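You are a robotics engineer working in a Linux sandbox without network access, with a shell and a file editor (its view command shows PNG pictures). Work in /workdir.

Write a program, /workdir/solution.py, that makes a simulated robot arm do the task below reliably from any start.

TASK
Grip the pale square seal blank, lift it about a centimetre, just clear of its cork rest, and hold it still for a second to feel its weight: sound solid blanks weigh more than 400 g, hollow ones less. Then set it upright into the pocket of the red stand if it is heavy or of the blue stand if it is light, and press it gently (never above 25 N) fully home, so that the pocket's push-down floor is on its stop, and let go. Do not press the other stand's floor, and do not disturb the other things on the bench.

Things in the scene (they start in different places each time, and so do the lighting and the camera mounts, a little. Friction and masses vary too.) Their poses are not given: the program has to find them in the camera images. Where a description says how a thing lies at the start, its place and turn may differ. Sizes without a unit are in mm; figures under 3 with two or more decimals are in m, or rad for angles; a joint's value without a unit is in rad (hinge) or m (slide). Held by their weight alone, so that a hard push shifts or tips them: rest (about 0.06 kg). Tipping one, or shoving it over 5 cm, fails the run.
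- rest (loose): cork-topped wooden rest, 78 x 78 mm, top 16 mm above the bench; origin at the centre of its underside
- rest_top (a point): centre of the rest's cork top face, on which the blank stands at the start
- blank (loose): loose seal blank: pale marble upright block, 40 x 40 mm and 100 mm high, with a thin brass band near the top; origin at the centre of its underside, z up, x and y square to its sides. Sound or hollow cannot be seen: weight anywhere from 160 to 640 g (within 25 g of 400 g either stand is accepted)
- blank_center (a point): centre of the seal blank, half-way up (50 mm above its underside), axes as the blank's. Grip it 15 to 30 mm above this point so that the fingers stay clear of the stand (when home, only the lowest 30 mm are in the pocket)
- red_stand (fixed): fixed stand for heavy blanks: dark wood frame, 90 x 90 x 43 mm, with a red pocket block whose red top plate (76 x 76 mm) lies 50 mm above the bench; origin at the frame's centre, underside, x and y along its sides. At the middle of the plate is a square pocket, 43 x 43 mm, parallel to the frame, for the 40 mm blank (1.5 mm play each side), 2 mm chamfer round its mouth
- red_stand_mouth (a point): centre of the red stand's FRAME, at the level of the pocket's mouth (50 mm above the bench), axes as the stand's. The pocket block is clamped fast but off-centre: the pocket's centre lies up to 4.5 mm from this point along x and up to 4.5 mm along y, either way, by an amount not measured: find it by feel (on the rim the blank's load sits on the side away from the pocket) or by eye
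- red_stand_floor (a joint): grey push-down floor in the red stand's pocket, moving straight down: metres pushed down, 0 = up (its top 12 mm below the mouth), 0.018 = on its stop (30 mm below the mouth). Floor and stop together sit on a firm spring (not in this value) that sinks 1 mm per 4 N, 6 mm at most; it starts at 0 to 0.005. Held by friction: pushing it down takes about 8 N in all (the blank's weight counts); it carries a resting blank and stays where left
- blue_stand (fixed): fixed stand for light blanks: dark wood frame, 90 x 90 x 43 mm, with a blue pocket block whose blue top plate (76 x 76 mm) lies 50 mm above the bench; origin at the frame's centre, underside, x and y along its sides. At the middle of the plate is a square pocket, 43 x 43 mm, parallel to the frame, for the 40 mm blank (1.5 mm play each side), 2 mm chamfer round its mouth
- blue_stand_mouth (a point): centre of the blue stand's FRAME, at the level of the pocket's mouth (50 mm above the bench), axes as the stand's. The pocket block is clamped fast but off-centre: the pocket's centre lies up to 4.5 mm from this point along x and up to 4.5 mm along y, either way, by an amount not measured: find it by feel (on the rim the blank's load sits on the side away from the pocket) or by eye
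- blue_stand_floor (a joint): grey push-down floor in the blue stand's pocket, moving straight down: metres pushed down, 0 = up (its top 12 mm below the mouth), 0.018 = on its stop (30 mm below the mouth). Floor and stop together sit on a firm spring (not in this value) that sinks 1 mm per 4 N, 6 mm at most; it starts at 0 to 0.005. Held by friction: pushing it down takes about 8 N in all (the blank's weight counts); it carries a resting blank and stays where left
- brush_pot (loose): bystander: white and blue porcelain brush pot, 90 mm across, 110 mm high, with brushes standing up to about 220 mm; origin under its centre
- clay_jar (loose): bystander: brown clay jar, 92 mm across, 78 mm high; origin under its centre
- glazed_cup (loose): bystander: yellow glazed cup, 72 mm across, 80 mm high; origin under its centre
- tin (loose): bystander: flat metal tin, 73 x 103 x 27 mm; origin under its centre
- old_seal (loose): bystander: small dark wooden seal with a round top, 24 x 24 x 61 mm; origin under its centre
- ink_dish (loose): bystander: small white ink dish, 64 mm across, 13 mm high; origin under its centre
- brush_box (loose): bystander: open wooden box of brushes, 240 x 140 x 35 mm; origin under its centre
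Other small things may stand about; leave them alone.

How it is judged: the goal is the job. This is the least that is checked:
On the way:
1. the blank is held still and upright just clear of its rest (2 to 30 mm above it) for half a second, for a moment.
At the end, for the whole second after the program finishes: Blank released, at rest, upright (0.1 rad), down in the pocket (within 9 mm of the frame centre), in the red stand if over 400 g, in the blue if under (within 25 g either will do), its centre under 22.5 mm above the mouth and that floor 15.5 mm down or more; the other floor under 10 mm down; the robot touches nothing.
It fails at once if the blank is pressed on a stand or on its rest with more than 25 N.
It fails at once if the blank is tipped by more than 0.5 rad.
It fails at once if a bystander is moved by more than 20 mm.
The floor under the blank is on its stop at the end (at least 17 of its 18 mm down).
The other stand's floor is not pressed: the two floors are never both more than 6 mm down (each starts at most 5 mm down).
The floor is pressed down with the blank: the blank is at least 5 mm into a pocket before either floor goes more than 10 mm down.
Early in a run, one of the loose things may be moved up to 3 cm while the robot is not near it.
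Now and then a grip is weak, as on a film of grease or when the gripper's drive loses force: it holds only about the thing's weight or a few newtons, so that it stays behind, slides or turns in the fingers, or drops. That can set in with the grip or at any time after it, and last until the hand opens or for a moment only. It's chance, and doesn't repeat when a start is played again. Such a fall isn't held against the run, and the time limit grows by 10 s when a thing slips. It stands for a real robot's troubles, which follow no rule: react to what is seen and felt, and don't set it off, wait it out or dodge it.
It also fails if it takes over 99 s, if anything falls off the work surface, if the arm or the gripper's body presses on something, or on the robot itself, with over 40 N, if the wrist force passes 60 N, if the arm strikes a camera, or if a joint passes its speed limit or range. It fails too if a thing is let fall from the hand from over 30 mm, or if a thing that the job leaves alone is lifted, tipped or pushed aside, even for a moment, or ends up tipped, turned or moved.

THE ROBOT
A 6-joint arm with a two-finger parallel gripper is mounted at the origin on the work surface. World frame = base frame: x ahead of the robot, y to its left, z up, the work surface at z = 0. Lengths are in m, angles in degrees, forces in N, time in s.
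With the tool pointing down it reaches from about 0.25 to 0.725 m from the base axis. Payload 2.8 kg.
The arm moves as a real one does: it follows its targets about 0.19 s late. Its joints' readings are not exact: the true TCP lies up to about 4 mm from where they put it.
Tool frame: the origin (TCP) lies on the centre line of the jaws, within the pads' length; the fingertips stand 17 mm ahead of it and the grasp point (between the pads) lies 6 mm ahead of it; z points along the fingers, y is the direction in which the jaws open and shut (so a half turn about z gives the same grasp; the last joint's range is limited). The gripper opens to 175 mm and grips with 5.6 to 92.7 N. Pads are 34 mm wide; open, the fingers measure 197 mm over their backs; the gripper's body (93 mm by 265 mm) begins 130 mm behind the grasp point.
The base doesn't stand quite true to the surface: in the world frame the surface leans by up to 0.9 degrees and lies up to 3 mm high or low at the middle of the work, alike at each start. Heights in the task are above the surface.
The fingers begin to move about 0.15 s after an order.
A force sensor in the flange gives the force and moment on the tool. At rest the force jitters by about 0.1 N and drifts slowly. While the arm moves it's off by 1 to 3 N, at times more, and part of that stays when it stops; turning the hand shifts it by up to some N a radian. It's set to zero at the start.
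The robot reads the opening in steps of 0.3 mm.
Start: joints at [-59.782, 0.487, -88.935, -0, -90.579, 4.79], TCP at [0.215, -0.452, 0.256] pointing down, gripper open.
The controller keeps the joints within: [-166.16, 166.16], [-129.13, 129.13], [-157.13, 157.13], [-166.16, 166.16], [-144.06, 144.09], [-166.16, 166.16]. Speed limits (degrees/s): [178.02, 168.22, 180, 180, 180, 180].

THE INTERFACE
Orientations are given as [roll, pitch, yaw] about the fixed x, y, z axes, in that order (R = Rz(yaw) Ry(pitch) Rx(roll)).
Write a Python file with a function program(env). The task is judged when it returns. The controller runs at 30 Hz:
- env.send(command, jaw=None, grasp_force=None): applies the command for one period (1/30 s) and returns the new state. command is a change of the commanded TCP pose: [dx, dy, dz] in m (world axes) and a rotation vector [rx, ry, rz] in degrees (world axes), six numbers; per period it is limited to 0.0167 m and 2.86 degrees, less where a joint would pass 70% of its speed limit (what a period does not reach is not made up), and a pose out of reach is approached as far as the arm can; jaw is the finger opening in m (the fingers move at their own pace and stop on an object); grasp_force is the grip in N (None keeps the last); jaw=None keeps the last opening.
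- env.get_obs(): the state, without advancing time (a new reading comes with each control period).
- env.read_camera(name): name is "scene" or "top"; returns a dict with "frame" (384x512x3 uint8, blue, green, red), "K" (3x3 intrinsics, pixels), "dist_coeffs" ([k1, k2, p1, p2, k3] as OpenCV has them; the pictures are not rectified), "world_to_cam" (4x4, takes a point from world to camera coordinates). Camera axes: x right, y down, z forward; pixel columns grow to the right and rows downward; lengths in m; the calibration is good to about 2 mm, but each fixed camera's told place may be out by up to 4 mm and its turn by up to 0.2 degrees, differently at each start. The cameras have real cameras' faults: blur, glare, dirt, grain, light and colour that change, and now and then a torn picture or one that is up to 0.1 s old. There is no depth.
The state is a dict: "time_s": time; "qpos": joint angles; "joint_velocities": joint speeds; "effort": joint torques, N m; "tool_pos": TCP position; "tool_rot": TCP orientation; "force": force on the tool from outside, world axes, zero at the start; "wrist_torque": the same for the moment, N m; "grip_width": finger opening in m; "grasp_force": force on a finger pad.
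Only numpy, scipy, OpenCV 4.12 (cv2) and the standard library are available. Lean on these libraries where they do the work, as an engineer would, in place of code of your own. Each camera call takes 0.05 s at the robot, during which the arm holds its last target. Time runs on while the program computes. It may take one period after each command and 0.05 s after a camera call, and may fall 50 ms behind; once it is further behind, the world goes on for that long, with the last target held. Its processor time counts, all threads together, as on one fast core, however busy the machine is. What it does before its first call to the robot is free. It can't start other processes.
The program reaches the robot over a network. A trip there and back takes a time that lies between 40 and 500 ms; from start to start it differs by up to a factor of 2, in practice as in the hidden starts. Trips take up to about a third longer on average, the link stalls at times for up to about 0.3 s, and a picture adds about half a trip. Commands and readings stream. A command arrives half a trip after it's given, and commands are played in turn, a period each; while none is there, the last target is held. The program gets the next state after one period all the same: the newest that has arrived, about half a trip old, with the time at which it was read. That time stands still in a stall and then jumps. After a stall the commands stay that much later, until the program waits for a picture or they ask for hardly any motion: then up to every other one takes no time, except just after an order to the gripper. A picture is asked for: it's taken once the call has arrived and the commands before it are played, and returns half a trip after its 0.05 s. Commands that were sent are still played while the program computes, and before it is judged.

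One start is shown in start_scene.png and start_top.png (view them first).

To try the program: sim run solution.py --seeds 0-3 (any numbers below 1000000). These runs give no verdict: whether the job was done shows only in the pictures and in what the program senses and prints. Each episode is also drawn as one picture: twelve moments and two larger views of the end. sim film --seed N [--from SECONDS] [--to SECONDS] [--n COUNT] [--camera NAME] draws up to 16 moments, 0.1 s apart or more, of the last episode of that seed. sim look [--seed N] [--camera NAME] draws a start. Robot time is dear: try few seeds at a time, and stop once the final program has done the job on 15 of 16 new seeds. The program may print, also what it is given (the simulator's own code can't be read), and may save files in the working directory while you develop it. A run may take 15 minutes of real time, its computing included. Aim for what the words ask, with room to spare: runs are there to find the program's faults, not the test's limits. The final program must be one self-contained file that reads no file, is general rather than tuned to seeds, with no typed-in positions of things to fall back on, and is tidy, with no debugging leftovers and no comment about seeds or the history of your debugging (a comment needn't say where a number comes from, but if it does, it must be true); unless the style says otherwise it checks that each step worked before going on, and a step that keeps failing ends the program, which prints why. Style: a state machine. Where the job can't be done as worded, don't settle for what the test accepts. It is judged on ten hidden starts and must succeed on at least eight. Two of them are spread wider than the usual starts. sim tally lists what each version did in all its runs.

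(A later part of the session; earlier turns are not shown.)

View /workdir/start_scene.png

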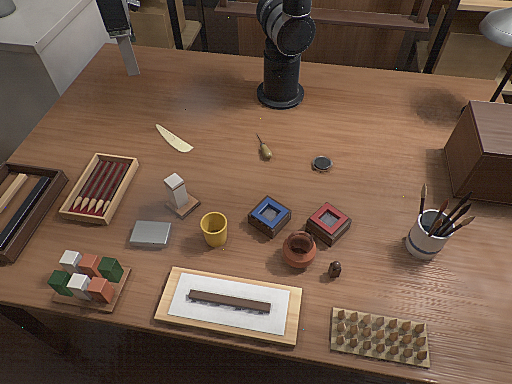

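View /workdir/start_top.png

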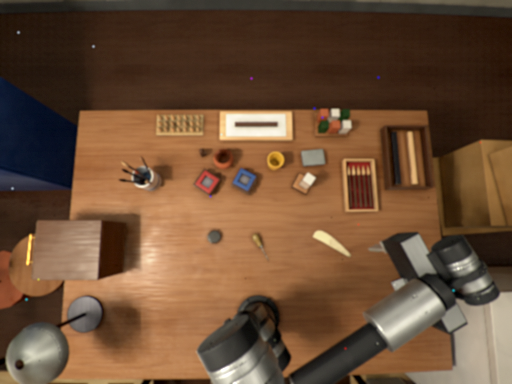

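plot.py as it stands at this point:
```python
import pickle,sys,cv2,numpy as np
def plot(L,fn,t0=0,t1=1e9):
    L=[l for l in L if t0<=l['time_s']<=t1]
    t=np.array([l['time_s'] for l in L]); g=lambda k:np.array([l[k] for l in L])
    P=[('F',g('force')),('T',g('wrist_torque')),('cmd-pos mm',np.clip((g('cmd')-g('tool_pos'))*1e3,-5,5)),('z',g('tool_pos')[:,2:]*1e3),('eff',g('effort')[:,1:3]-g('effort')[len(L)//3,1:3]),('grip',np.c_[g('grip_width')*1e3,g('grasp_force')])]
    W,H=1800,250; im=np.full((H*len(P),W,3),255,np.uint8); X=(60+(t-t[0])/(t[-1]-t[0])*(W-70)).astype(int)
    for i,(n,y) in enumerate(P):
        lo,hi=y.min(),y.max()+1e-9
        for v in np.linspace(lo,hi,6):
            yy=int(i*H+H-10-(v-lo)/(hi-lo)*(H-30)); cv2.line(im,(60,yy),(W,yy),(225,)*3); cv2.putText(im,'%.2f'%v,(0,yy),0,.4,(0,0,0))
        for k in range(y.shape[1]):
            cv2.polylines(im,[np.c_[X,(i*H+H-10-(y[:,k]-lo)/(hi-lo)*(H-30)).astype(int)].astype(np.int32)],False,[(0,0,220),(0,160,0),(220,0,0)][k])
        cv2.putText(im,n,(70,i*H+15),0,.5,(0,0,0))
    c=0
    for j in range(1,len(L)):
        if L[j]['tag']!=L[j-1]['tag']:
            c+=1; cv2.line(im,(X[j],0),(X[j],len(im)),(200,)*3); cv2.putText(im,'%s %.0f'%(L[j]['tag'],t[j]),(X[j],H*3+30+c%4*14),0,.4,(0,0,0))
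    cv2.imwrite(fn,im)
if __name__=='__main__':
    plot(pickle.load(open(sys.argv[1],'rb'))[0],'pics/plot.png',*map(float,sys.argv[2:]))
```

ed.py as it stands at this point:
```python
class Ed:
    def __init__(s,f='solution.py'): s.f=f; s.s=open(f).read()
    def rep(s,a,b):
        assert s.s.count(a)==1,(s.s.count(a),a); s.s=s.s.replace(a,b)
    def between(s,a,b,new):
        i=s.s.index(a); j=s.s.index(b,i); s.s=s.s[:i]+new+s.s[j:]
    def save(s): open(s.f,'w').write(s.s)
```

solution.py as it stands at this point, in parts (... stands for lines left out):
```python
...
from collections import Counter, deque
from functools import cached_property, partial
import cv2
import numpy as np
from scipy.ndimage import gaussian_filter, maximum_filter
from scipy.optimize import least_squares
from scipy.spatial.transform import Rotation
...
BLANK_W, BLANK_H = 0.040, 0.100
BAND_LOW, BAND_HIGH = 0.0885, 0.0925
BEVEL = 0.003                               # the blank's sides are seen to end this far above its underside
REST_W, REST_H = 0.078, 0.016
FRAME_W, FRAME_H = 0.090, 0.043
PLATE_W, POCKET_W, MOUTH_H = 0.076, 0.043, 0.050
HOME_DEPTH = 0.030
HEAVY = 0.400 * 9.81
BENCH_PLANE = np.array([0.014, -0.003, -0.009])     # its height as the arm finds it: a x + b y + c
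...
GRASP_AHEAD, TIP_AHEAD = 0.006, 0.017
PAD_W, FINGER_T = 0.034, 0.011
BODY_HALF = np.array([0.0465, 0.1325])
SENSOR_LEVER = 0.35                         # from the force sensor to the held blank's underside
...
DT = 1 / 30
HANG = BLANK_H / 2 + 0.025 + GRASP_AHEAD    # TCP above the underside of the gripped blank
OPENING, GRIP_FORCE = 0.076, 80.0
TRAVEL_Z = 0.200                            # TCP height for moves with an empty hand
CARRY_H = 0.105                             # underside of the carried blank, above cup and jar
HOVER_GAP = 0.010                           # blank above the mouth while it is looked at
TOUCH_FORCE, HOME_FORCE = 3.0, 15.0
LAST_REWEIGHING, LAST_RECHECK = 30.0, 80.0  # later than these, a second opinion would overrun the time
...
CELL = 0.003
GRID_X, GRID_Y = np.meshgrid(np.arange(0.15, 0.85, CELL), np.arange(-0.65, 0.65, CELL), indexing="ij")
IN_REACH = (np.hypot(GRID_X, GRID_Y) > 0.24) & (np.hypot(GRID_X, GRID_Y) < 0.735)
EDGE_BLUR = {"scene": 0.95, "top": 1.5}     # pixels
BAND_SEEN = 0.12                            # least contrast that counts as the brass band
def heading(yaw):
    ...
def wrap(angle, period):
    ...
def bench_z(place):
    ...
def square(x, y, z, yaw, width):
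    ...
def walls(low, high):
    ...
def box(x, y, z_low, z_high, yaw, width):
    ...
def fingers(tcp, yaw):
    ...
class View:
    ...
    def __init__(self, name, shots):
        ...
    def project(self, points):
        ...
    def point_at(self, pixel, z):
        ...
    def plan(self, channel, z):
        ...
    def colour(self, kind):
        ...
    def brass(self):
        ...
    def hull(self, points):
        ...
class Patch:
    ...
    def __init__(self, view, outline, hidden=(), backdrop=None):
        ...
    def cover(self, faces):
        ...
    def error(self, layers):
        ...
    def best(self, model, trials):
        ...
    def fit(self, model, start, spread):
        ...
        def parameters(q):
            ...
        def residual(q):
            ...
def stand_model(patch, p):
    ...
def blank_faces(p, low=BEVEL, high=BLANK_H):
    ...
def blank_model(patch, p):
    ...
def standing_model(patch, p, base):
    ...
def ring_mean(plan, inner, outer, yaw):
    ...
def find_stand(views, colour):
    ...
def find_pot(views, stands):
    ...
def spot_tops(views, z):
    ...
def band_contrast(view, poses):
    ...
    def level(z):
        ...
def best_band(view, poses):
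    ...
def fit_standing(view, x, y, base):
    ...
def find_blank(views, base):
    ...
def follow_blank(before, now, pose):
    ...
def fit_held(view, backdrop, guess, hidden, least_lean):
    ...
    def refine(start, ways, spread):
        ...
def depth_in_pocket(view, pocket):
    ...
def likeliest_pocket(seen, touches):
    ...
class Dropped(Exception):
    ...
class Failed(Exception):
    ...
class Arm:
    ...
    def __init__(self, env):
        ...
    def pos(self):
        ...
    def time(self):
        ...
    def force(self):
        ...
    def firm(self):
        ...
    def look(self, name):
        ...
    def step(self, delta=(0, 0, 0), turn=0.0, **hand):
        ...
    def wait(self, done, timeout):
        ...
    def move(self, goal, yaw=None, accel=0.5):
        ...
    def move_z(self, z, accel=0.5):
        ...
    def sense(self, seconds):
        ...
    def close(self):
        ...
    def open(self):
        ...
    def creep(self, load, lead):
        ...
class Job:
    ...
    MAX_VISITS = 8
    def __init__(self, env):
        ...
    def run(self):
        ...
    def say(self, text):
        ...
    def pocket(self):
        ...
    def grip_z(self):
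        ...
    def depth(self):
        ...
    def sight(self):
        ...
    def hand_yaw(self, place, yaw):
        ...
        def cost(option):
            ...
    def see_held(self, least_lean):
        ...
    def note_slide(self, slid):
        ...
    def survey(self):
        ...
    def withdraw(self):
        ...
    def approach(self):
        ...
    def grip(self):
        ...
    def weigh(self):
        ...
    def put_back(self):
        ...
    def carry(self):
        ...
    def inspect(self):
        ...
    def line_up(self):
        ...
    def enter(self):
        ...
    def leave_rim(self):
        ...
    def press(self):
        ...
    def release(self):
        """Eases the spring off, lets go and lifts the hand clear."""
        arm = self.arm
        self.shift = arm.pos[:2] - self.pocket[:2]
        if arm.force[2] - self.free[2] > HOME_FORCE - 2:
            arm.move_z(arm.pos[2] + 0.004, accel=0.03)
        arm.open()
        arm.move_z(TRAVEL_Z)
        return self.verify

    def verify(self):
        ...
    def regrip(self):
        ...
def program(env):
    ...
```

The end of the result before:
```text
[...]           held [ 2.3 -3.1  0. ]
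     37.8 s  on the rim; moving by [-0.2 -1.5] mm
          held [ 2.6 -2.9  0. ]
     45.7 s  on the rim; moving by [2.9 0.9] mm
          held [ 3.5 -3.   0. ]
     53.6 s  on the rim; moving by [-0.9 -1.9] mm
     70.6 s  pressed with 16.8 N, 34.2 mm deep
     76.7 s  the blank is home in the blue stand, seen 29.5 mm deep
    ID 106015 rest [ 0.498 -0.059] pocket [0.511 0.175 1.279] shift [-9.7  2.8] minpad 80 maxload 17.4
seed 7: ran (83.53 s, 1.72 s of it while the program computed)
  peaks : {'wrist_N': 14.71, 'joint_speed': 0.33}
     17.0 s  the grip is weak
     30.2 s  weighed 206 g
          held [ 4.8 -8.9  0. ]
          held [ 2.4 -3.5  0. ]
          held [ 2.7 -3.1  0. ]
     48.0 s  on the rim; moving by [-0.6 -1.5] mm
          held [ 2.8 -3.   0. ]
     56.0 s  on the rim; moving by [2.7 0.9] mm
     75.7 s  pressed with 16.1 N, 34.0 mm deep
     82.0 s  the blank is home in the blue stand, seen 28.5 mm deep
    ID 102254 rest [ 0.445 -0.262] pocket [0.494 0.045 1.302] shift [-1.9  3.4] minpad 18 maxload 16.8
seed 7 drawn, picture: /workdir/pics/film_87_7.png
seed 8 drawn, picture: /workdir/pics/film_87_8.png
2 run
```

```bash
cd /workdir; python3 plot.py data/r106015.pkl 62 77; cat > t20.py <<'E'
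import pickle
from solution import *
ims=[]
for ID in ('117148','087182','088134','108866','108709','122157'):
    L,S,F,I=pickle.load(open(f'data/r{ID}.pkl','rb')); n,a,(pose,_)=F[0]
    v=View('scene',[s[3] for s in S[n-3:n]]); u,w=v.project(pose[:3]+[0,0,.08]).astype(int)
    im=cv2.resize(np.median([s[3]['frame'] for s in S[n-3:n]],0)[w-18:w+22,u-20:u+20].astype(np.uint8),None,fx=15,fy=15,interpolation=cv2.INTER_CUBIC)
    al,ac=heading(pose[3]),heading(pose[3]+np.pi/2)
    for s in (1,-1):
        P=np.array([[*(pose[:2]+x*al+s*y*ac),pose[2]+.064] for x,y in ((-.017,.02),(.017,.02),(.017,.031),(-.017,.031))])
        cv2.polylines(im,[np.int32((v.project(P)-[u-20,w-18]+.5)*15)],True,(0,255,0),1,cv2.LINE_AA)
    ims.append(im)
cv2.imwrite('pics/z.png',np.vstack([np.hstack(ims[:3]),np.hstack(ims[3:])]))
E
python3 t20.py
```

View /workdir/pics/plot.png

View /workdir/pics/z.png

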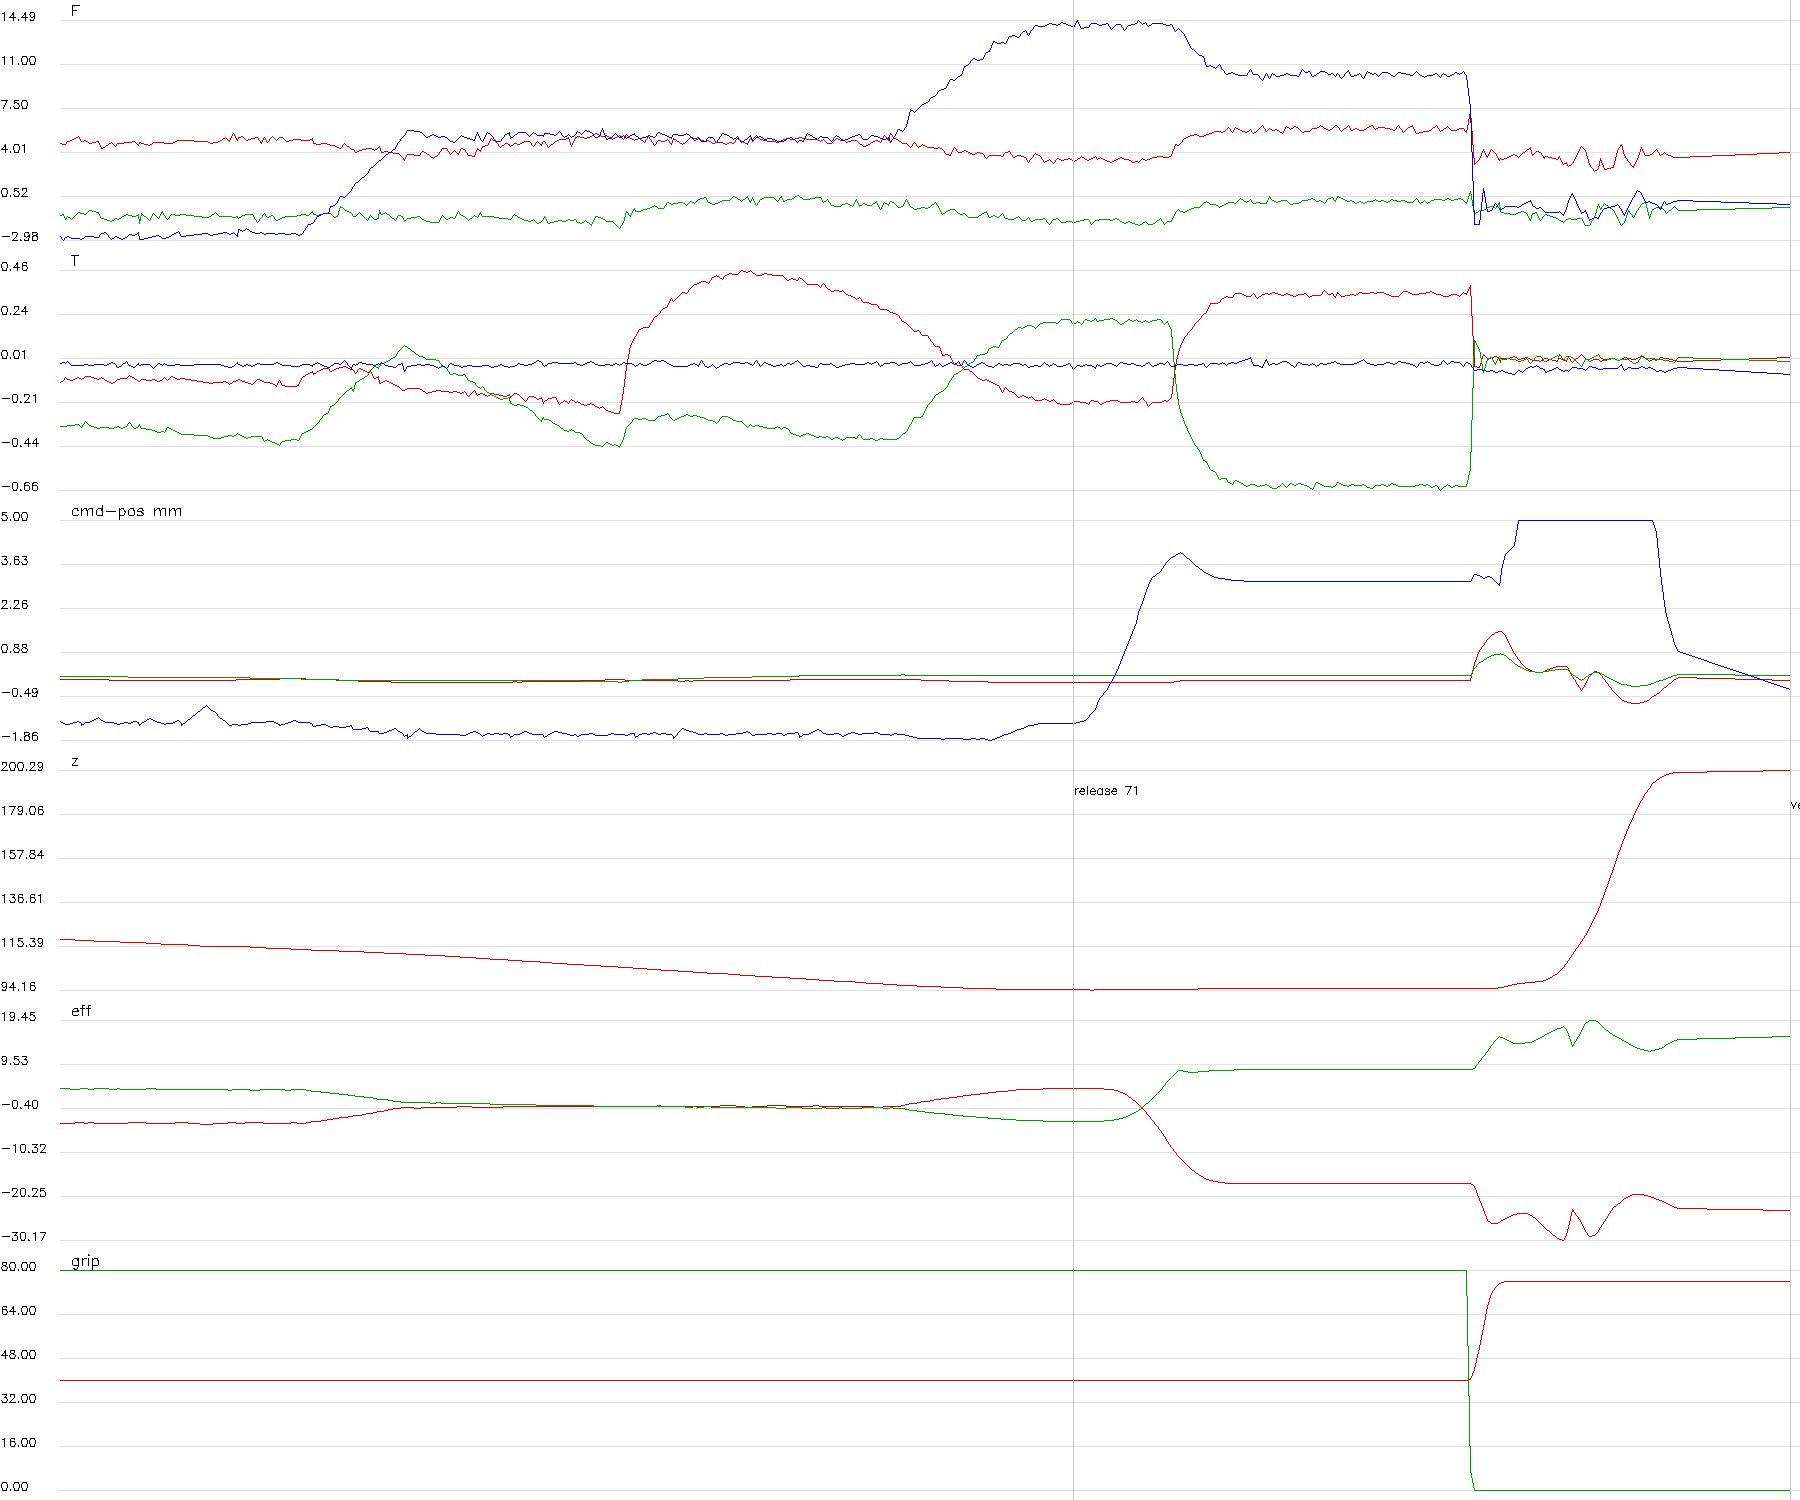

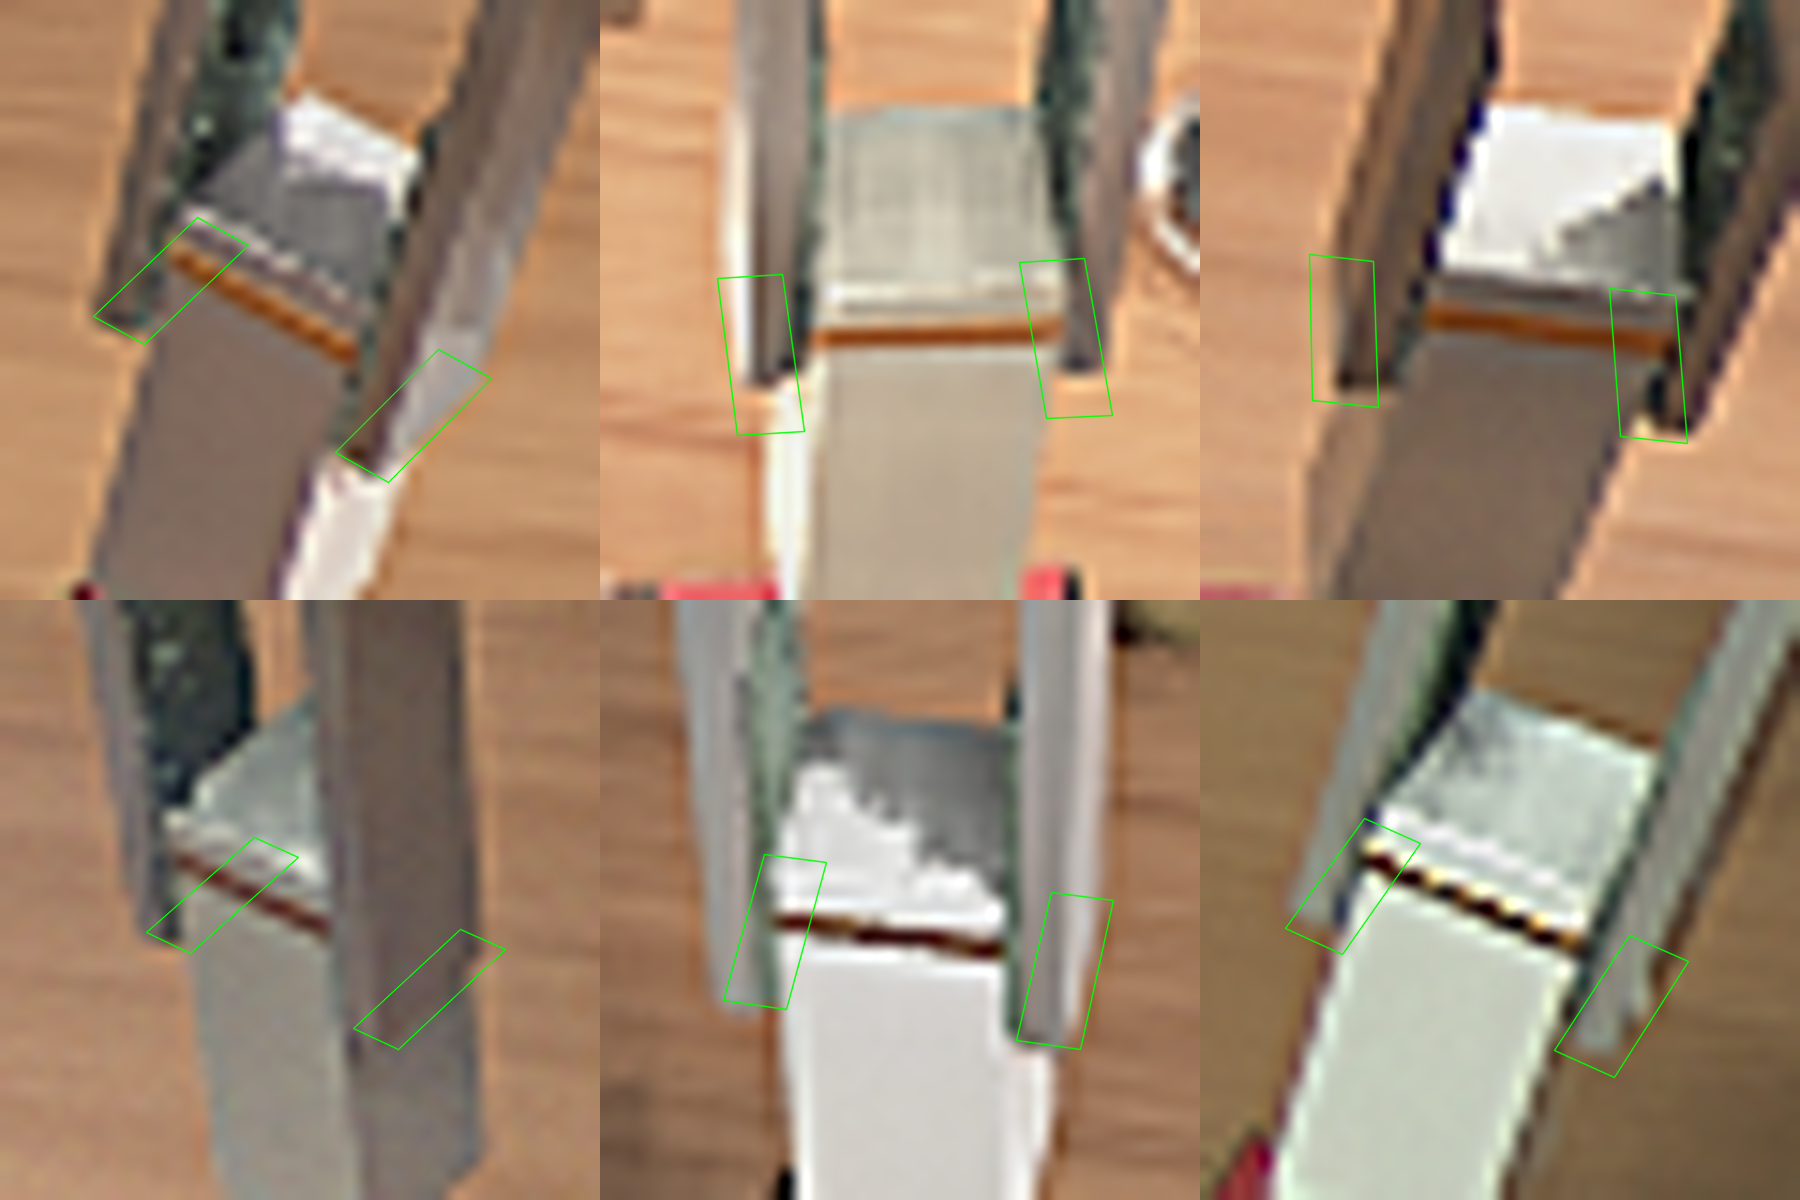

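```bash
cd /workdir; python3 - <<'E'
from ed import Ed
e=Ed()
e.rep('''        if arm.force[2] - self.free[2] > HOME_FORCE - 2:
            arm.move_z(arm.pos[2] + 0.004, accel=0.03)
''','''        top, end = arm.pos[2] + 0.006, arm.time + 2.5
        while arm.force[2] - self.free[2] > 8.0 and arm.time < end:
            arm.step((0, 0, min(0.005 * DT, top - arm.target[2])))
''')
e.save()
E
cat solution.py; awk 'length>120' solution.py
```

```text
"""Weigh the seal blank and press it home in the red (heavy) or the blue (light) stand.

Poses come from fitting flat-shaded models to the camera pictures. The held blank is
lined up with the pocket in one and the same picture, so camera and arm errors cancel.
Units are metres, radians, newtons and seconds.
"""
from collections import Counter, deque
from functools import cached_property, partial

import cv2
import numpy as np
from scipy.ndimage import gaussian_filter, maximum_filter
from scipy.optimize import least_squares
from scipy.spatial.transform import Rotation

cv2.setNumThreads(1)

# The things
BLANK_W, BLANK_H = 0.040, 0.100
BAND_LOW, BAND_HIGH = 0.0885, 0.0925
BEVEL = 0.003                               # the blank's sides are seen to end this far above its underside
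REST_W, REST_H = 0.078, 0.016
FRAME_W, FRAME_H = 0.090, 0.043
PLATE_W, POCKET_W, MOUTH_H = 0.076, 0.043, 0.050
HOME_DEPTH = 0.030
HEAVY = 0.400 * 9.81
BENCH_PLANE = np.array([0.014, -0.003, -0.009])     # its height as the arm finds it: a x + b y + c

# The hand
GRASP_AHEAD, TIP_AHEAD = 0.006, 0.017
PAD_W, FINGER_T = 0.034, 0.011
BODY_HALF = np.array([0.0465, 0.1325])
SENSOR_LEVER = 0.35                         # from the force sensor to the held blank's underside

# The job
DT = 1 / 30
HANG = BLANK_H / 2 + 0.025 + GRASP_AHEAD    # TCP above the underside of the gripped blank
OPENING, GRIP_FORCE = 0.076, 80.0
TRAVEL_Z = 0.200                            # TCP height for moves with an empty hand
CARRY_H = 0.105                             # underside of the carried blank, above cup and jar
HOVER_GAP = 0.010                           # blank above the mouth while it is looked at
TOUCH_FORCE, HOME_FORCE = 3.0, 15.0
LAST_REWEIGHING, LAST_RECHECK = 30.0, 80.0  # later than these, a second opinion would overrun the time

# The plan of the bench on which things are searched for
CELL = 0.003
GRID_X, GRID_Y = np.meshgrid(np.arange(0.15, 0.85, CELL), np.arange(-0.65, 0.65, CELL), indexing="ij")
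IN_REACH = (np.hypot(GRID_X, GRID_Y) > 0.24) & (np.hypot(GRID_X, GRID_Y) < 0.735)
EDGE_BLUR = {"scene": 0.95, "top": 1.5}     # pixels
BAND_SEEN = 0.12                            # least contrast that counts as the brass band


# ---------------------------------------------------------------- geometry

def heading(yaw):
    return np.array([np.cos(yaw), np.sin(yaw)])


def wrap(angle, period):
    return (angle + period / 2) % period - period / 2


def bench_z(place):
    return BENCH_PLANE @ [place[0], place[1], 1]


def square(x, y, z, yaw, width):
    angles = yaw + np.pi / 4 + np.arange(4) * np.pi / 2
    return np.column_stack([[x, y] + heading(angles).T * width / np.sqrt(2), np.full(4, z)])


def walls(low, high):
    """The four faces between two squares; swapping the squares turns them inside out."""
    return [np.array([low[i - 1], low[i], high[i], high[i - 1]]) for i in range(4)]


def box(x, y, z_low, z_high, yaw, width):
    """The top face and the four sides of an upright square box."""
    top = square(x, y, z_high, yaw, width)
    return np.array([top] + walls(square(x, y, z_low, yaw, width), top))


def fingers(tcp, yaw):
    """Corner points of the two fingers round a blank, with a margin for pose errors."""
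    along, across = heading(yaw), heading(yaw + np.pi / 2)
    return [np.array([[*(tcp[:2] + a * along + side * b * across), tcp[2] + z]
                      for a in (-PAD_W / 2 - 0.004, PAD_W / 2 + 0.004)
                      for b in (BLANK_W / 2 - 0.003, BLANK_W / 2 + FINGER_T + 0.004)
                      for z in (-TIP_AHEAD - 0.004, 0.1)]) for side in (-1, 1)]


# ---------------------------------------------------------------- pictures

class View:
    """The median of a few pictures from one camera, with its calibration."""

    def __init__(self, name, shots):
        self.name = name
        median = np.median([s["frame"] for s in shots], axis=0).astype(np.float32)
        self.image = cv2.GaussianBlur(median, (0, 0), 0.7)
        self.K, self.dist = shots[0]["K"], shots[0]["dist_coeffs"]
        self.R, self.t = shots[0]["world_to_cam"][:3, :3], shots[0]["world_to_cam"][:3, 3]
        self.eye = -self.R.T @ self.t

    def project(self, points):
        cam = np.asarray(points) @ self.R.T + self.t
        x, y = cam[..., 0] / cam[..., 2], cam[..., 1] / cam[..., 2]
        k1, k2, p1, p2, k3 = self.dist
        r2 = x * x + y * y
        radial = 1 + r2 * (k1 + r2 * (k2 + r2 * k3))
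        u = x * radial + 2 * p1 * x * y + p2 * (r2 + 2 * x * x)
        v = y * radial + 2 * p2 * x * y + p1 * (r2 + 2 * y * y)
        return np.stack([self.K[0, 0] * u + self.K[0, 2], self.K[1, 1] * v + self.K[1, 2]], axis=-1)

    def point_at(self, pixel, z):
        """The point at height z that is seen at a pixel."""
        ray = self.R.T @ np.append(cv2.undistortPoints(np.float64([[pixel]]), self.K, self.dist), 1)
        return self.eye + ray * (z - self.eye[2]) / ray[2]

    def plan(self, channel, z):
        """A picture-sized channel, resampled on the bench's grid at height z."""
        uv = self.project(np.dstack([GRID_X, GRID_Y, np.full_like(GRID_X, z)])).astype(np.float32)
        return cv2.remap(channel, uv, None, cv2.INTER_LINEAR, borderMode=cv2.BORDER_REPLICATE)

    def colour(self, kind):
        b, g, r = cv2.split(np.log(self.image + 12))
        return {"red": r - 2 * g + b, "blue": b - r, "grey": (b + g + r) / 3,
                "pale": np.minimum(b, r) - 0.5 * abs(b - r)}[kind]

    @cached_property
    def brass(self):
        """High where the picture is poor in blue, with the veil of any glare taken off."""
        veil = cv2.blur(cv2.erode(self.image.min(axis=2), np.ones((81, 81))), (41, 41))
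        b, _, r = cv2.split(np.log(np.maximum(self.image - 0.8 * veil[..., None], 0) + 12))
        return 0.5 * r - b

    def hull(self, points):
        mask = np.zeros(self.image.shape[:2], np.uint8)
        return cv2.fillConvexPoly(mask, cv2.convexHull(np.int32(self.project(points).reshape(-1, 2).round())), 1)


class Patch:
    """The pixels round one thing, to which a model is fitted.

    A model maps pose parameters to layers of faces, nearest layer first. Each face takes
    the colour that suits the picture best, so the lighting need not be known.
    """

    def __init__(self, view, outline, hidden=(), backdrop=None):
        self.view = view
        mask = cv2.dilate(view.hull(outline), cv2.getStructuringElement(cv2.MORPH_ELLIPSE, (9, 9)))
        for points in hidden:
            mask[view.hull(points) > 0] = 0
        v, u = np.nonzero(mask)
        self.uv1 = np.float32([u, v, np.ones(len(u))])
        self.pixels = view.image[v, u].astype(float)
        self.ground = np.array([np.ones(len(u)), (u - u.mean()) / 20, (v - v.mean()) / 20])
        if backdrop is not None:
            self.ground = np.vstack([self.ground, backdrop.image[v, u].T / 50])
        self.weight = np.ones(len(u))

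    def cover(self, faces):
        """How much of each pixel each face covers; nothing for faces turned away."""
        corners = self.view.project(np.array(faces))
        edge = np.roll(corners, -1, axis=1) - corners
        normal = edge[..., ::-1] * [1, -1] / np.linalg.norm(edge, axis=2, keepdims=True)
        lines = np.dstack([normal, -(normal * corners).sum(axis=2)]) / EDGE_BLUR[self.view.name]
        inside = 0.5 + 0.5 * np.tanh(np.float32(lines) @ self.uv1)
        facing = (normal * (corners.mean(axis=1, keepdims=True) - corners)).sum(axis=2).mean(axis=1)
        return inside.prod(axis=1) * np.clip(2 * facing, 0, 1)[:, None]

    def error(self, layers):
        """The picture minus its best rendering from the layers."""
        basis, free = [], 1.0
        for layer in layers:
            basis.append(layer * free)
            free = free * np.clip(1 - layer.sum(axis=0), 0, 1)
        basis = np.vstack(basis + [self.ground * free])
        weighted = basis * self.weight
        pixels = self.pixels - self.pixels.mean(axis=0)
        colours = np.linalg.solve(weighted @ basis.T + 0.02 * np.eye(len(basis)), weighted @ pixels)
        return pixels - basis.T @ colours

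    def best(self, model, trials):
        return np.array(min(trials, key=lambda p: np.linalg.norm(self.error(model(self, p)), axis=1).sum()))

    def fit(self, model, start, spread):
        """Robust fit near start; returns the parameters and the share of the picture explained."""
        def parameters(q):
            return np.array(start) + (q - 10) * spread

        def residual(q):
            error = self.error(model(self, parameters(q))) * np.sqrt(self.weight)[:, None]
            return np.r_[error.ravel(), 20 * (q - 10)]

        q = np.full(len(start), 10.0)       # away from zero, as diff_step is relative
        for _ in range(2):
            q = least_squares(residual, q, diff_step=2e-3, max_nfev=10, xtol=5e-4, ftol=1e-4).x
            miss = np.linalg.norm(self.error(model(self, parameters(q))), axis=1)
            self.weight = 1 / (1 + (miss / (2.5 * np.median(miss) + 3)) ** 2)
        return parameters(q), 1 - np.mean(miss ** 2) / self.pixels.var(axis=0).sum()


def stand_model(patch, p):
    x, y, yaw, frame_dx, frame_dy, depth = p
    mouth = square(x, y, MOUTH_H, yaw, POCKET_W + 0.004)
    throat = square(x, y, MOUTH_H - 0.002, yaw, POCKET_W)
    floor = square(x, y, MOUTH_H - depth, yaw, POCKET_W)
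    inside = patch.cover([floor] + walls(throat, floor)) * patch.cover([throat])
    return [np.vstack([inside, patch.cover(walls(mouth, throat))]),
            patch.cover(box(x, y, MOUTH_H - 0.003, MOUTH_H, yaw, PLATE_W)),
            patch.cover(box(x + frame_dx, y + frame_dy, 0, FRAME_H, yaw, FRAME_W))]


def blank_faces(p, low=BEVEL, high=BLANK_H):
    """p is the centre of the underside, the yaw, and the lean towards the yaw's heading."""
    return box(0, 0, low, high, 0, BLANK_W) @ Rotation.from_euler("ZY", p[3:5]).as_matrix().T + p[:3]


def blank_model(patch, p):
    return [patch.cover(blank_faces(p, BAND_LOW, BAND_HIGH)[1:]), patch.cover(blank_faces(p))]


def standing_model(patch, p, base):
    x, y, yaw, rest_dx, rest_dy, rest_yaw = p
    layers = blank_model(patch, np.array([x, y, base, yaw, 0]))
    if base == REST_H:
        layers.append(patch.cover([square(x + rest_dx, y + rest_dy, REST_H, rest_yaw, REST_W - 0.006)]))
        layers.append(patch.cover(box(x + rest_dx, y + rest_dy, 0, REST_H - 0.003, rest_yaw, REST_W)))
    return layers


def ring_mean(plan, inner, outer, yaw):
    """Mean of a plan over a square ring round each cell."""
    a, b = np.mgrid[-26:27, -26:27] * CELL
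    c, s = heading(yaw)
    width = 2 * np.maximum(abs(c * a + s * b), abs(c * b - s * a))
    kernel = np.float32((width >= inner) & (width <= outer))
    return cv2.filter2D(plan, -1, kernel / kernel.sum())


def find_stand(views, colour):
    """The pocket's (x, y, yaw) as each view sees it, or None."""
    plan = np.mean([v.plan(v.colour(colour), MOUTH_H) for v in views], axis=0)
    yaws = np.radians(np.arange(0, 90, 10))
    score = IN_REACH * np.array([ring_mean(plan, 0.048, 0.074, yaw) - 0.3 * ring_mean(plan, 0, 0.026, yaw)
                                 - 0.7 * ring_mean(plan, 0.086, 0.110, yaw) for yaw in yaws])
    k, i, j = np.unravel_index(score.argmax(), score.shape)
    p = np.array([GRID_X[i, j], GRID_Y[i, j], yaws[k], 0, 0, 0.0145])
    steps, poses = np.arange(-0.009, 0.01, 0.003), []
    for view in views:
        whole = Patch(view, box(p[0], p[1], 0.02, MOUTH_H, p[2], FRAME_W))
        p = whole.best(stand_model, [p + [dx, dy, 0, 0, 0, 0] for dx in steps for dy in steps])
        plate = Patch(view, square(p[0], p[1], MOUTH_H, p[2], PLATE_W - 0.006))
        fits, explained = zip(*(patch.fit(stand_model, p, [0.003, 0.003, 0.1, 0.001, 0.001, 0.0005])
                                for patch in (whole, plate)))
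        if max(explained) < 0.6:
            return None
        poses.append(np.average(fits, axis=0, weights=1 / (1.05 - np.array(explained)) ** 2)[:3])
    return np.array(poses)


def find_pot(views, stands):
    """The (x, y) of the brush pot: a tall, colourless thing with dark streaks above it."""
    levels, streaks = [], 1.0
    for view in views:
        cool = view.colour("blue")
        for z in (0.01, 0.06, 0.11):
            plan = view.plan(cool, z)
            levels.append(cv2.blur(plan - np.median(plan), (21, 21)))
        dark = cv2.morphologyEx(view.colour("grey"), cv2.MORPH_BLACKHAT, np.ones((7, 7)))
        streaks = streaks * np.sqrt(abs(cv2.blur(view.plan(dark, 0.14), (25, 25))))
    score = np.min(levels, axis=0) * streaks
    for x, y, _ in stands:
        score[np.hypot(GRID_X - x, GRID_Y - y) < 0.1] = 0
    return np.array([GRID_X.flat[score.argmax()], GRID_Y.flat[score.argmax()]])


def spot_tops(views, z):
    """Places (x, y) where both views show a small pale face at height z, likeliest first."""
    scores = []
    for view in views:
        core = cv2.blur(view.plan(view.colour("pale"), z), (7, 7))
        around = [np.roll(core, shift, axis=(0, 1)) for shift in ((0, 14), (0, -14), (14, 0), (10, 10), (10, -10))]
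        scores.append(np.maximum(core - (np.max(around, axis=0) + np.mean(around, axis=0)) / 2, 0))
    score = scores[0] * np.sqrt(maximum_filter(scores[1], 11)) * IN_REACH
    peaks = (score == maximum_filter(score, 15)) & (score > 0.5 * score.max())
    return np.column_stack([GRID_X[peaks], GRID_Y[peaks]])[np.argsort(-score[peaks])][:3]


def band_contrast(view, poses):
    """For each pose, how well its band stands out from the marble above and below it.

    Only the side facing along the pose's yaw is used: the fingers never cover it.
    """
    poses = np.atleast_2d(poses)
    lean = Rotation.from_euler("ZY", poses[0, 3:]).apply([0, 0, 1])
    out = heading(poses[0, 3])
    out *= np.sign(out @ (view.eye[:2] - poses[0, :2]))
    line = out * BLANK_W / 2 + np.outer(np.linspace(-0.012, 0.012, 12), [-out[1], out[0]])

    def level(z):
        points = poses[:, None, :3] + np.pad(line, ((0, 0), (0, 1))) + z * lean
        return cv2.remap(view.brass, np.float32(view.project(points)), None, cv2.INTER_LINEAR).mean(axis=1)

    middle = (BAND_LOW + BAND_HIGH) / 2
    return level(middle) - np.maximum(level(middle - 0.011), level(middle + 0.011))


def best_band(view, poses):
    """The band's contrast for each pose of a blank that no finger covers, on its clearer side."""
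    return np.max([band_contrast(view, np.array(poses) + [0, 0, 0, turn, 0]) for turn in (0, np.pi / 2)], axis=0)


def fit_standing(view, x, y, base):
    """The pose of a blank standing near (x, y) at height base, or None."""
    turns, shifts = np.radians(np.arange(0, 90, 10)), np.arange(-0.02, 0.02, 0.001)
    bands = np.array([best_band(view, [[x + dx, y, base, yaw, 0] for dx in shifts]) for yaw in turns])
    starts = x + shifts[bands.argmax(axis=1)] * (bands.max(axis=1) > BAND_SEEN)
    outline = np.vstack([box(x, y, 0, base, 0, REST_W), box(x, y, 0, base, np.pi / 4, REST_W),
                         box(x, y, 0, base + BLANK_H, 0, BLANK_W + 0.016)])
< truncated lines 322-522 >
...e state machine: each state is a method that returns the next one."""

    MAX_VISITS = 8

    def __init__(self, env):
        self.arm = Arm(env)
        self.park = self.arm.pos
        self.scene = None       # the scene view with the arm out of the way
        self.stands = {}        # each pocket's (x, y, yaw), as the scene camera sees it
        self.pot = None
        self.rest = None        # where the blank was first gripped
        self.shift = None       # (x, y) from where the scene camera sees a thing to where the arm finds it
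        self.blank = None       # the pose in which the blank stands, as the scene camera sees it
        self.blank_view = None  # the view which that pose was taken from
        self.tare = None        # vertical force on the empty hand after a move up and after a move down
        self.weights = []
        self.colour = None
        self.hang = HANG        # the TCP's z less the height of the held blank above the bench
        self.lean = 0.0         # of the blank in the fingers
        self.gap = None         # safe height above the mouth for the blank to hover at
        self.free = None        # force and moment with the blank hanging free
        self.touches = []       # where the blank has met the rim, and where it bore the load
        self.pressed = False

    def run(self):
        state, visits = self.survey, Counter()
        while state:
            name = state.__name__
            visits[name] += 1
            if visits[name] > self.MAX_VISITS:
                raise Failed(f"step '{name}' keeps failing")
            if self.pressed and self.arm.time > LAST_RECHECK and name not in ("release", "verify", "press"):
                raise Failed("the blank felt home, but there is no time left to confirm it by eye")
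            try:
                state = state()
            except Dropped:
                self.say("the blank has slipped out of the hand")
                state = self.withdraw

    def say(self, text):
        print(f"{self.arm.time:5.1f} s  {text}")

    @property
    def pocket(self):
        return self.stands[self.colour]

    @property
    def grip_z(self):
        return bench_z(self.blank) + self.blank[2] + HANG

    @property
    def depth(self):
        """How far the held blank's underside is below the mouth."""
        return MOUTH_H - (self.arm.pos[2] - self.hang)

    @property
    def sight(self):
        """How far, in x and y, a thing at the pocket seems to move for each metre that it sinks."""
        return (self.scene.eye[:2] - self.pocket[:2]) / (self.scene.eye[2] - MOUTH_H - BAND_LOW)

    def hand_yaw(self, place, yaw):
        """Of the yaws square to a thing, one that keeps the hand off the brushes and out of the camera's way."""
        to_eye, to_pot = self.scene.eye[:2] - place, self.pot - place

        def cost(option):
            local = abs(np.array([heading(option), heading(option + np.pi / 2)]) @ to_pot)
            gap = np.linalg.norm(np.maximum(local - BODY_HALF, 0))
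            facing = abs(heading(option) @ to_eye) / np.linalg.norm(to_eye)
            return facing < 0.45, max(0.09 - gap, 0) / 0.03 - facing

        return min((wrap(yaw + k * np.pi / 2, np.pi) for k in (0, 1)), key=cost)

    def see_held(self, least_lean):
        """How far the held blank seems off its expected place, and how far it would have slid to seem so."""
        arm = self.arm
        for _ in range(3):
            view = arm.look("scene")
            arm.sense(0.0)
            x, y = arm.pos[:2] - self.shift
            guess = np.array([x, y, MOUTH_H - self.depth, arm.yaw, self.lean])
            tcp = np.array([x, y, arm.pos[2] - bench_z(arm.pos)])
            pose = fit_held(view, self.scene, guess, fingers(tcp, arm.yaw), least_lean)
            if pose is not None:
                off = pose[:2] - guess[:2]
                band_off = off + heading(arm.yaw) * BAND_LOW * (pose[4] - self.lean)
                self.lean = pose[4]
                return off, band_off @ self.sight / (self.sight @ self.sight)
        raise Failed("the blank is not to be seen in the hand")

    def note_slide(self, slid):
        self.say(f"the blank has slid {1000 * slid:.0f} mm in the fingers")
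        self.hang += slid

    def survey(self):
        """Finds the stands, the brush pot and the blank."""
        views = [self.arm.look("scene"), self.arm.look("top")]
        self.scene = self.blank_view = views[0]
        if not self.stands:
            seen = {colour: find_stand(views, colour) for colour in ("red", "blue")}
            if any(poses is None for poses in seen.values()):
                self.say("a stand is not to be seen")
                return self.survey
            self.stands = {colour: poses[0] for colour, poses in seen.items()}
            self.shift = np.mean([poses[1, :2] - poses[0, :2] for poses in seen.values()], axis=0) / 2
            self.pot = find_pot(views, self.stands.values())
        if self.colour:
            tops = spot_tops(views, MOUTH_H - 0.02 + BLANK_H)
            if any(np.linalg.norm(tops - self.pocket[:2], axis=1) < 0.025):
                return self.verify
        self.blank = find_blank(views, REST_H)
        if self.rest is not None and (self.blank is None or np.linalg.norm(self.blank[:2] - self.rest) > 0.045):
            self.blank = find_blank(views, 0.0)
        if self.blank is None:
            self.say("the blank is not to be seen standing upright")
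            return self.survey
        return self.approach

    def withdraw(self):
        """Clears the cameras' view."""
        self.arm.open()
        self.arm.move_z(TRAVEL_Z)
        self.arm.move(self.park, accel=1.0)
        return self.survey

    def approach(self):
        """Brings the open hand over the blank and checks that it still stands there."""
        place = self.blank[:2] + self.shift
        self.arm.step(jaw=OPENING)
        self.arm.move(np.r_[place, TRAVEL_Z], self.hand_yaw(place, self.blank[3]), accel=1.0)
        view = self.arm.look("scene")
        pose = follow_blank(self.blank_view, view, self.blank)
        if pose is None:
            self.say("the blank is no longer where it was")
            return self.withdraw
        moved = np.linalg.norm(pose[:2] - self.blank[:2]) > 0.003
        self.blank, self.blank_view = pose, view
        if moved:
            self.say("the blank has been moved")
            return self.approach
        return self.grip

    def grip(self):
        """Tares the force sensor and grips.

        The sensor's offset depends on which way the arm last moved, so it is read after both.
        Ending on the way up also takes up the joints' friction, so the lift starts straight.
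        """
        arm = self.arm
        arm.move(np.r_[self.blank[:2] + self.shift, self.grip_z - 0.005], accel=0.3)
        after_down = arm.sense(0.8)[2]
        arm.move_z(self.grip_z, accel=0.04)
        self.tare = np.array([arm.sense(0.8)[2], after_down])
        if not arm.close():
            self.say("the grip missed")
            return self.withdraw
        if self.rest is None:
            self.rest = self.blank[:2]
        return self.weigh

    def weigh(self):
        """Holds the blank still just clear of its rest, after a move up and after a move down."""
        arm = self.arm
        arm.move_z(self.grip_z + 0.013, accel=0.05)
        after_up = arm.sense(1.1)[2]
        if not arm.firm:
            self.say("the grip is weak")
            return self.put_back
        arm.move_z(self.grip_z + 0.008, accel=0.04)
        up, down = self.tare - [after_up, arm.sense(1.1)[2]]
        if min(up, down) < 1.0 or abs(up - down) > 0.9 or not arm.firm:
            self.say(f"the grip is not sound (load {up:.1f} N, then {down:.1f} N)")
            return self.put_back
        self.weights.append((up + down) / 2)
        weight = np.mean(self.weights)
        self.say(f"weighed {1000 * self.weights[-1] / 9.81:.0f} g")
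        if abs(weight - HEAVY) < 0.3 and len(self.weights) < 2 and arm.time < LAST_REWEIGHING:
            return self.put_back
        self.colour = "red" if weight > HEAVY else "blue"
        return self.carry

    def put_back(self):
        """Lowers the blank until its rest bears it, for a fresh grip."""
        arm = self.arm
        end = arm.time + 8
        while arm.force[2] < self.tare[1] - 0.7 and arm.pos[2] > self.grip_z - 0.001 and arm.time < end:
            arm.creep(np.zeros(3), 0.0012)
        arm.open()
        return self.grip

    def carry(self):
        """Takes the blank over its stand."""
        arm, place = self.arm, self.pocket[:2] + self.shift
        arm.move_z(bench_z(self.blank) + CARRY_H + HANG, accel=0.4)
        self.hang, self.lean = bench_z(place) + HANG, 0.0
        arm.move(np.r_[place, CARRY_H + self.hang], self.hand_yaw(place, self.pocket[2]))
        return self.inspect

    def inspect(self):
        """Looks how the blank sits in the fingers, well above the stand's shadows.

        A small slide cannot be told from an error of the camera, so it widens the hover gap.
        """
        off, slid = self.see_held(least_lean=0.035)
        if slid > 0.015:
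            sure = slid - 0.004
            self.note_slide(sure)
            off, slid = off - sure * self.sight, slid - sure
        self.shift = self.shift - off
        self.gap = max(HOVER_GAP, 0.006 + slid)
        self.touches = []
        return self.line_up

    def line_up(self):
        """Brings the blank just above the pocket and checks its place by eye."""
        arm = self.arm
        arm.move(np.r_[self.pocket[:2] + self.shift, MOUTH_H + self.gap + self.hang], accel=0.2)
        off, slid = self.see_held(least_lean=np.inf)
        if slid > 0.004:
            self.note_slide(slid)
        elif np.linalg.norm(off) > 0.004:
            self.say("the blank is not where it should be in the hand")
            arm.move_z(CARRY_H + self.hang, accel=0.2)
            return self.inspect
        else:
            self.shift = self.shift - off / 2
            arm.move(np.r_[self.pocket[:2] + self.shift, arm.target[2]], accel=0.08)
        return self.enter

    def enter(self):
        """Lowers the blank until it is in the pocket or has come to rest on the rim."""
        arm = self.arm
        self.free = arm.sense(0.3)
        clear_at, end = arm.time, arm.time + 25
        while self.depth < 0.008:
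            load = arm.force - self.free[:3]
            if load[2] < TOUCH_FORCE:
                clear_at = arm.time
            if arm.time - clear_at > 0.3:
                return self.leave_rim
            if arm.time > end:
                raise Failed("the blank does not go down")
            lead = 0.0011 if abs(self.depth + 0.001) < 0.002 else 0.0014
            arm.creep(load, lead if load[2] < TOUCH_FORCE else 0.0006)
        return self.press

    def leave_rim(self):
        """Lifts off the rim and moves to where eye and feel together put the pocket.

        A touch can turn the blank in the fingers, so it is looked at afresh each time.
        """
        arm = self.arm
        fx, fy, fz, mx, my, _ = arm.sense(0.25) - self.free
        load_point = np.array([-my - SENSOR_LEVER * fx, mx - SENSOR_LEVER * fy]) / max(fz, TOUCH_FORCE)
        touched = arm.pos
        arm.move_z(touched[2] + HOVER_GAP, accel=0.1)
        off, slid = self.see_held(least_lean=0.017)
        if slid > 0.005:
            self.note_slide(slid)
            off = off - slid * self.sight
        if self.depth > 0:          # that was the floor, not the rim
            return self.enter if arm.firm else self.release
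        if not self.touches:        # the rim tells the blank's height, and so its place along the line of sight
            sunk = touched[2] - MOUTH_H - self.hang
            self.hang += sunk
            self.shift = self.shift + sunk * self.sight
        axes = np.array([heading(arm.yaw), heading(arm.yaw + np.pi / 2)])
        self.touches.append((axes @ (touched[:2] - self.shift), axes @ load_point))
        self.shift = self.shift - 0.7 * off
        place = likeliest_pocket(axes @ self.pocket[:2], self.touches) @ axes + self.shift
        self.say(f"on the rim; moving by {np.round(1000 * (place - arm.pos[:2]), 1)} mm")
        arm.move(np.r_[place, min(arm.target[2], MOUTH_H + 0.005 + self.hang)], accel=0.08)
        return self.enter

    def press(self):
        """Pushes the floor down until its stop answers with the full force."""
        arm = self.arm
        end = arm.time + 25
        load = arm.force - self.free[:3]
        while load[2] < HOME_FORCE and self.depth < HOME_DEPTH + 0.012 and arm.time < end:
            if self.depth > 0.012 and not arm.firm:
                break
            arm.creep(load, 0.0014 + np.clip(load[2], 0, 10) * 0.00005)
            load = arm.force - self.free[:3]
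        load = arm.sense(0.4)[:3] - self.free[:3]
        self.say(f"pressed with {load[2]:.1f} N, {1000 * self.depth:.1f} mm deep")
        if self.depth < 0.010:
            return self.leave_rim
        self.pressed = load[2] > HOME_FORCE - 2 and self.depth > HOME_DEPTH - 0.005
        return self.release

    def release(self):
        """Eases the spring off, lets go and lifts the hand clear."""
        arm = self.arm
        self.shift = arm.pos[:2] - self.pocket[:2]
        top, end = arm.pos[2] + 0.006, arm.time + 2.5
        while arm.force[2] - self.free[2] > 8.0 and arm.time < end:
            arm.step((0, 0, min(0.005 * DT, top - arm.target[2])))
        arm.open()
        arm.move_z(TRAVEL_Z)
        return self.verify

    def verify(self):
        """Checks by eye that the blank sits as deep as it felt."""
        depth = depth_in_pocket(self.arm.look("scene"), self.pocket)
        if depth is None:
            self.say("the blank is not to be seen in the pocket")
            return self.withdraw
        if self.pressed and depth > HOME_DEPTH - 0.005:
            self.say(f"the blank is home in the {self.colour} stand, seen {1000 * depth:.1f} mm deep")
            return None
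        self.say(f"the blank is not pressed home, seen {1000 * depth:.1f} mm deep")
        self.blank = np.array([*self.pocket[:2], MOUTH_H - depth, self.pocket[2], 0])
        return self.regrip

    def regrip(self):
        """Takes a fresh grip on the blank in the pocket."""
        arm, place = self.arm, self.pocket[:2] + self.shift
        arm.move(np.r_[place, TRAVEL_Z], self.hand_yaw(place, self.pocket[2]), accel=1.0)
        arm.move_z(self.grip_z, accel=0.3)
        self.hang, self.lean = bench_z(place) + HANG, 0.0
        self.free = arm.sense(0.4) - [0, 0, np.mean(self.weights), 0, 0, 0]
        if not arm.close():
            self.say("the grip missed")
            return self.withdraw
        return self.press


def program(env):
    job = Job(env)
    try:
        job.run()
    except Failed as why:
        job.say(f"stopped: {why}")
```

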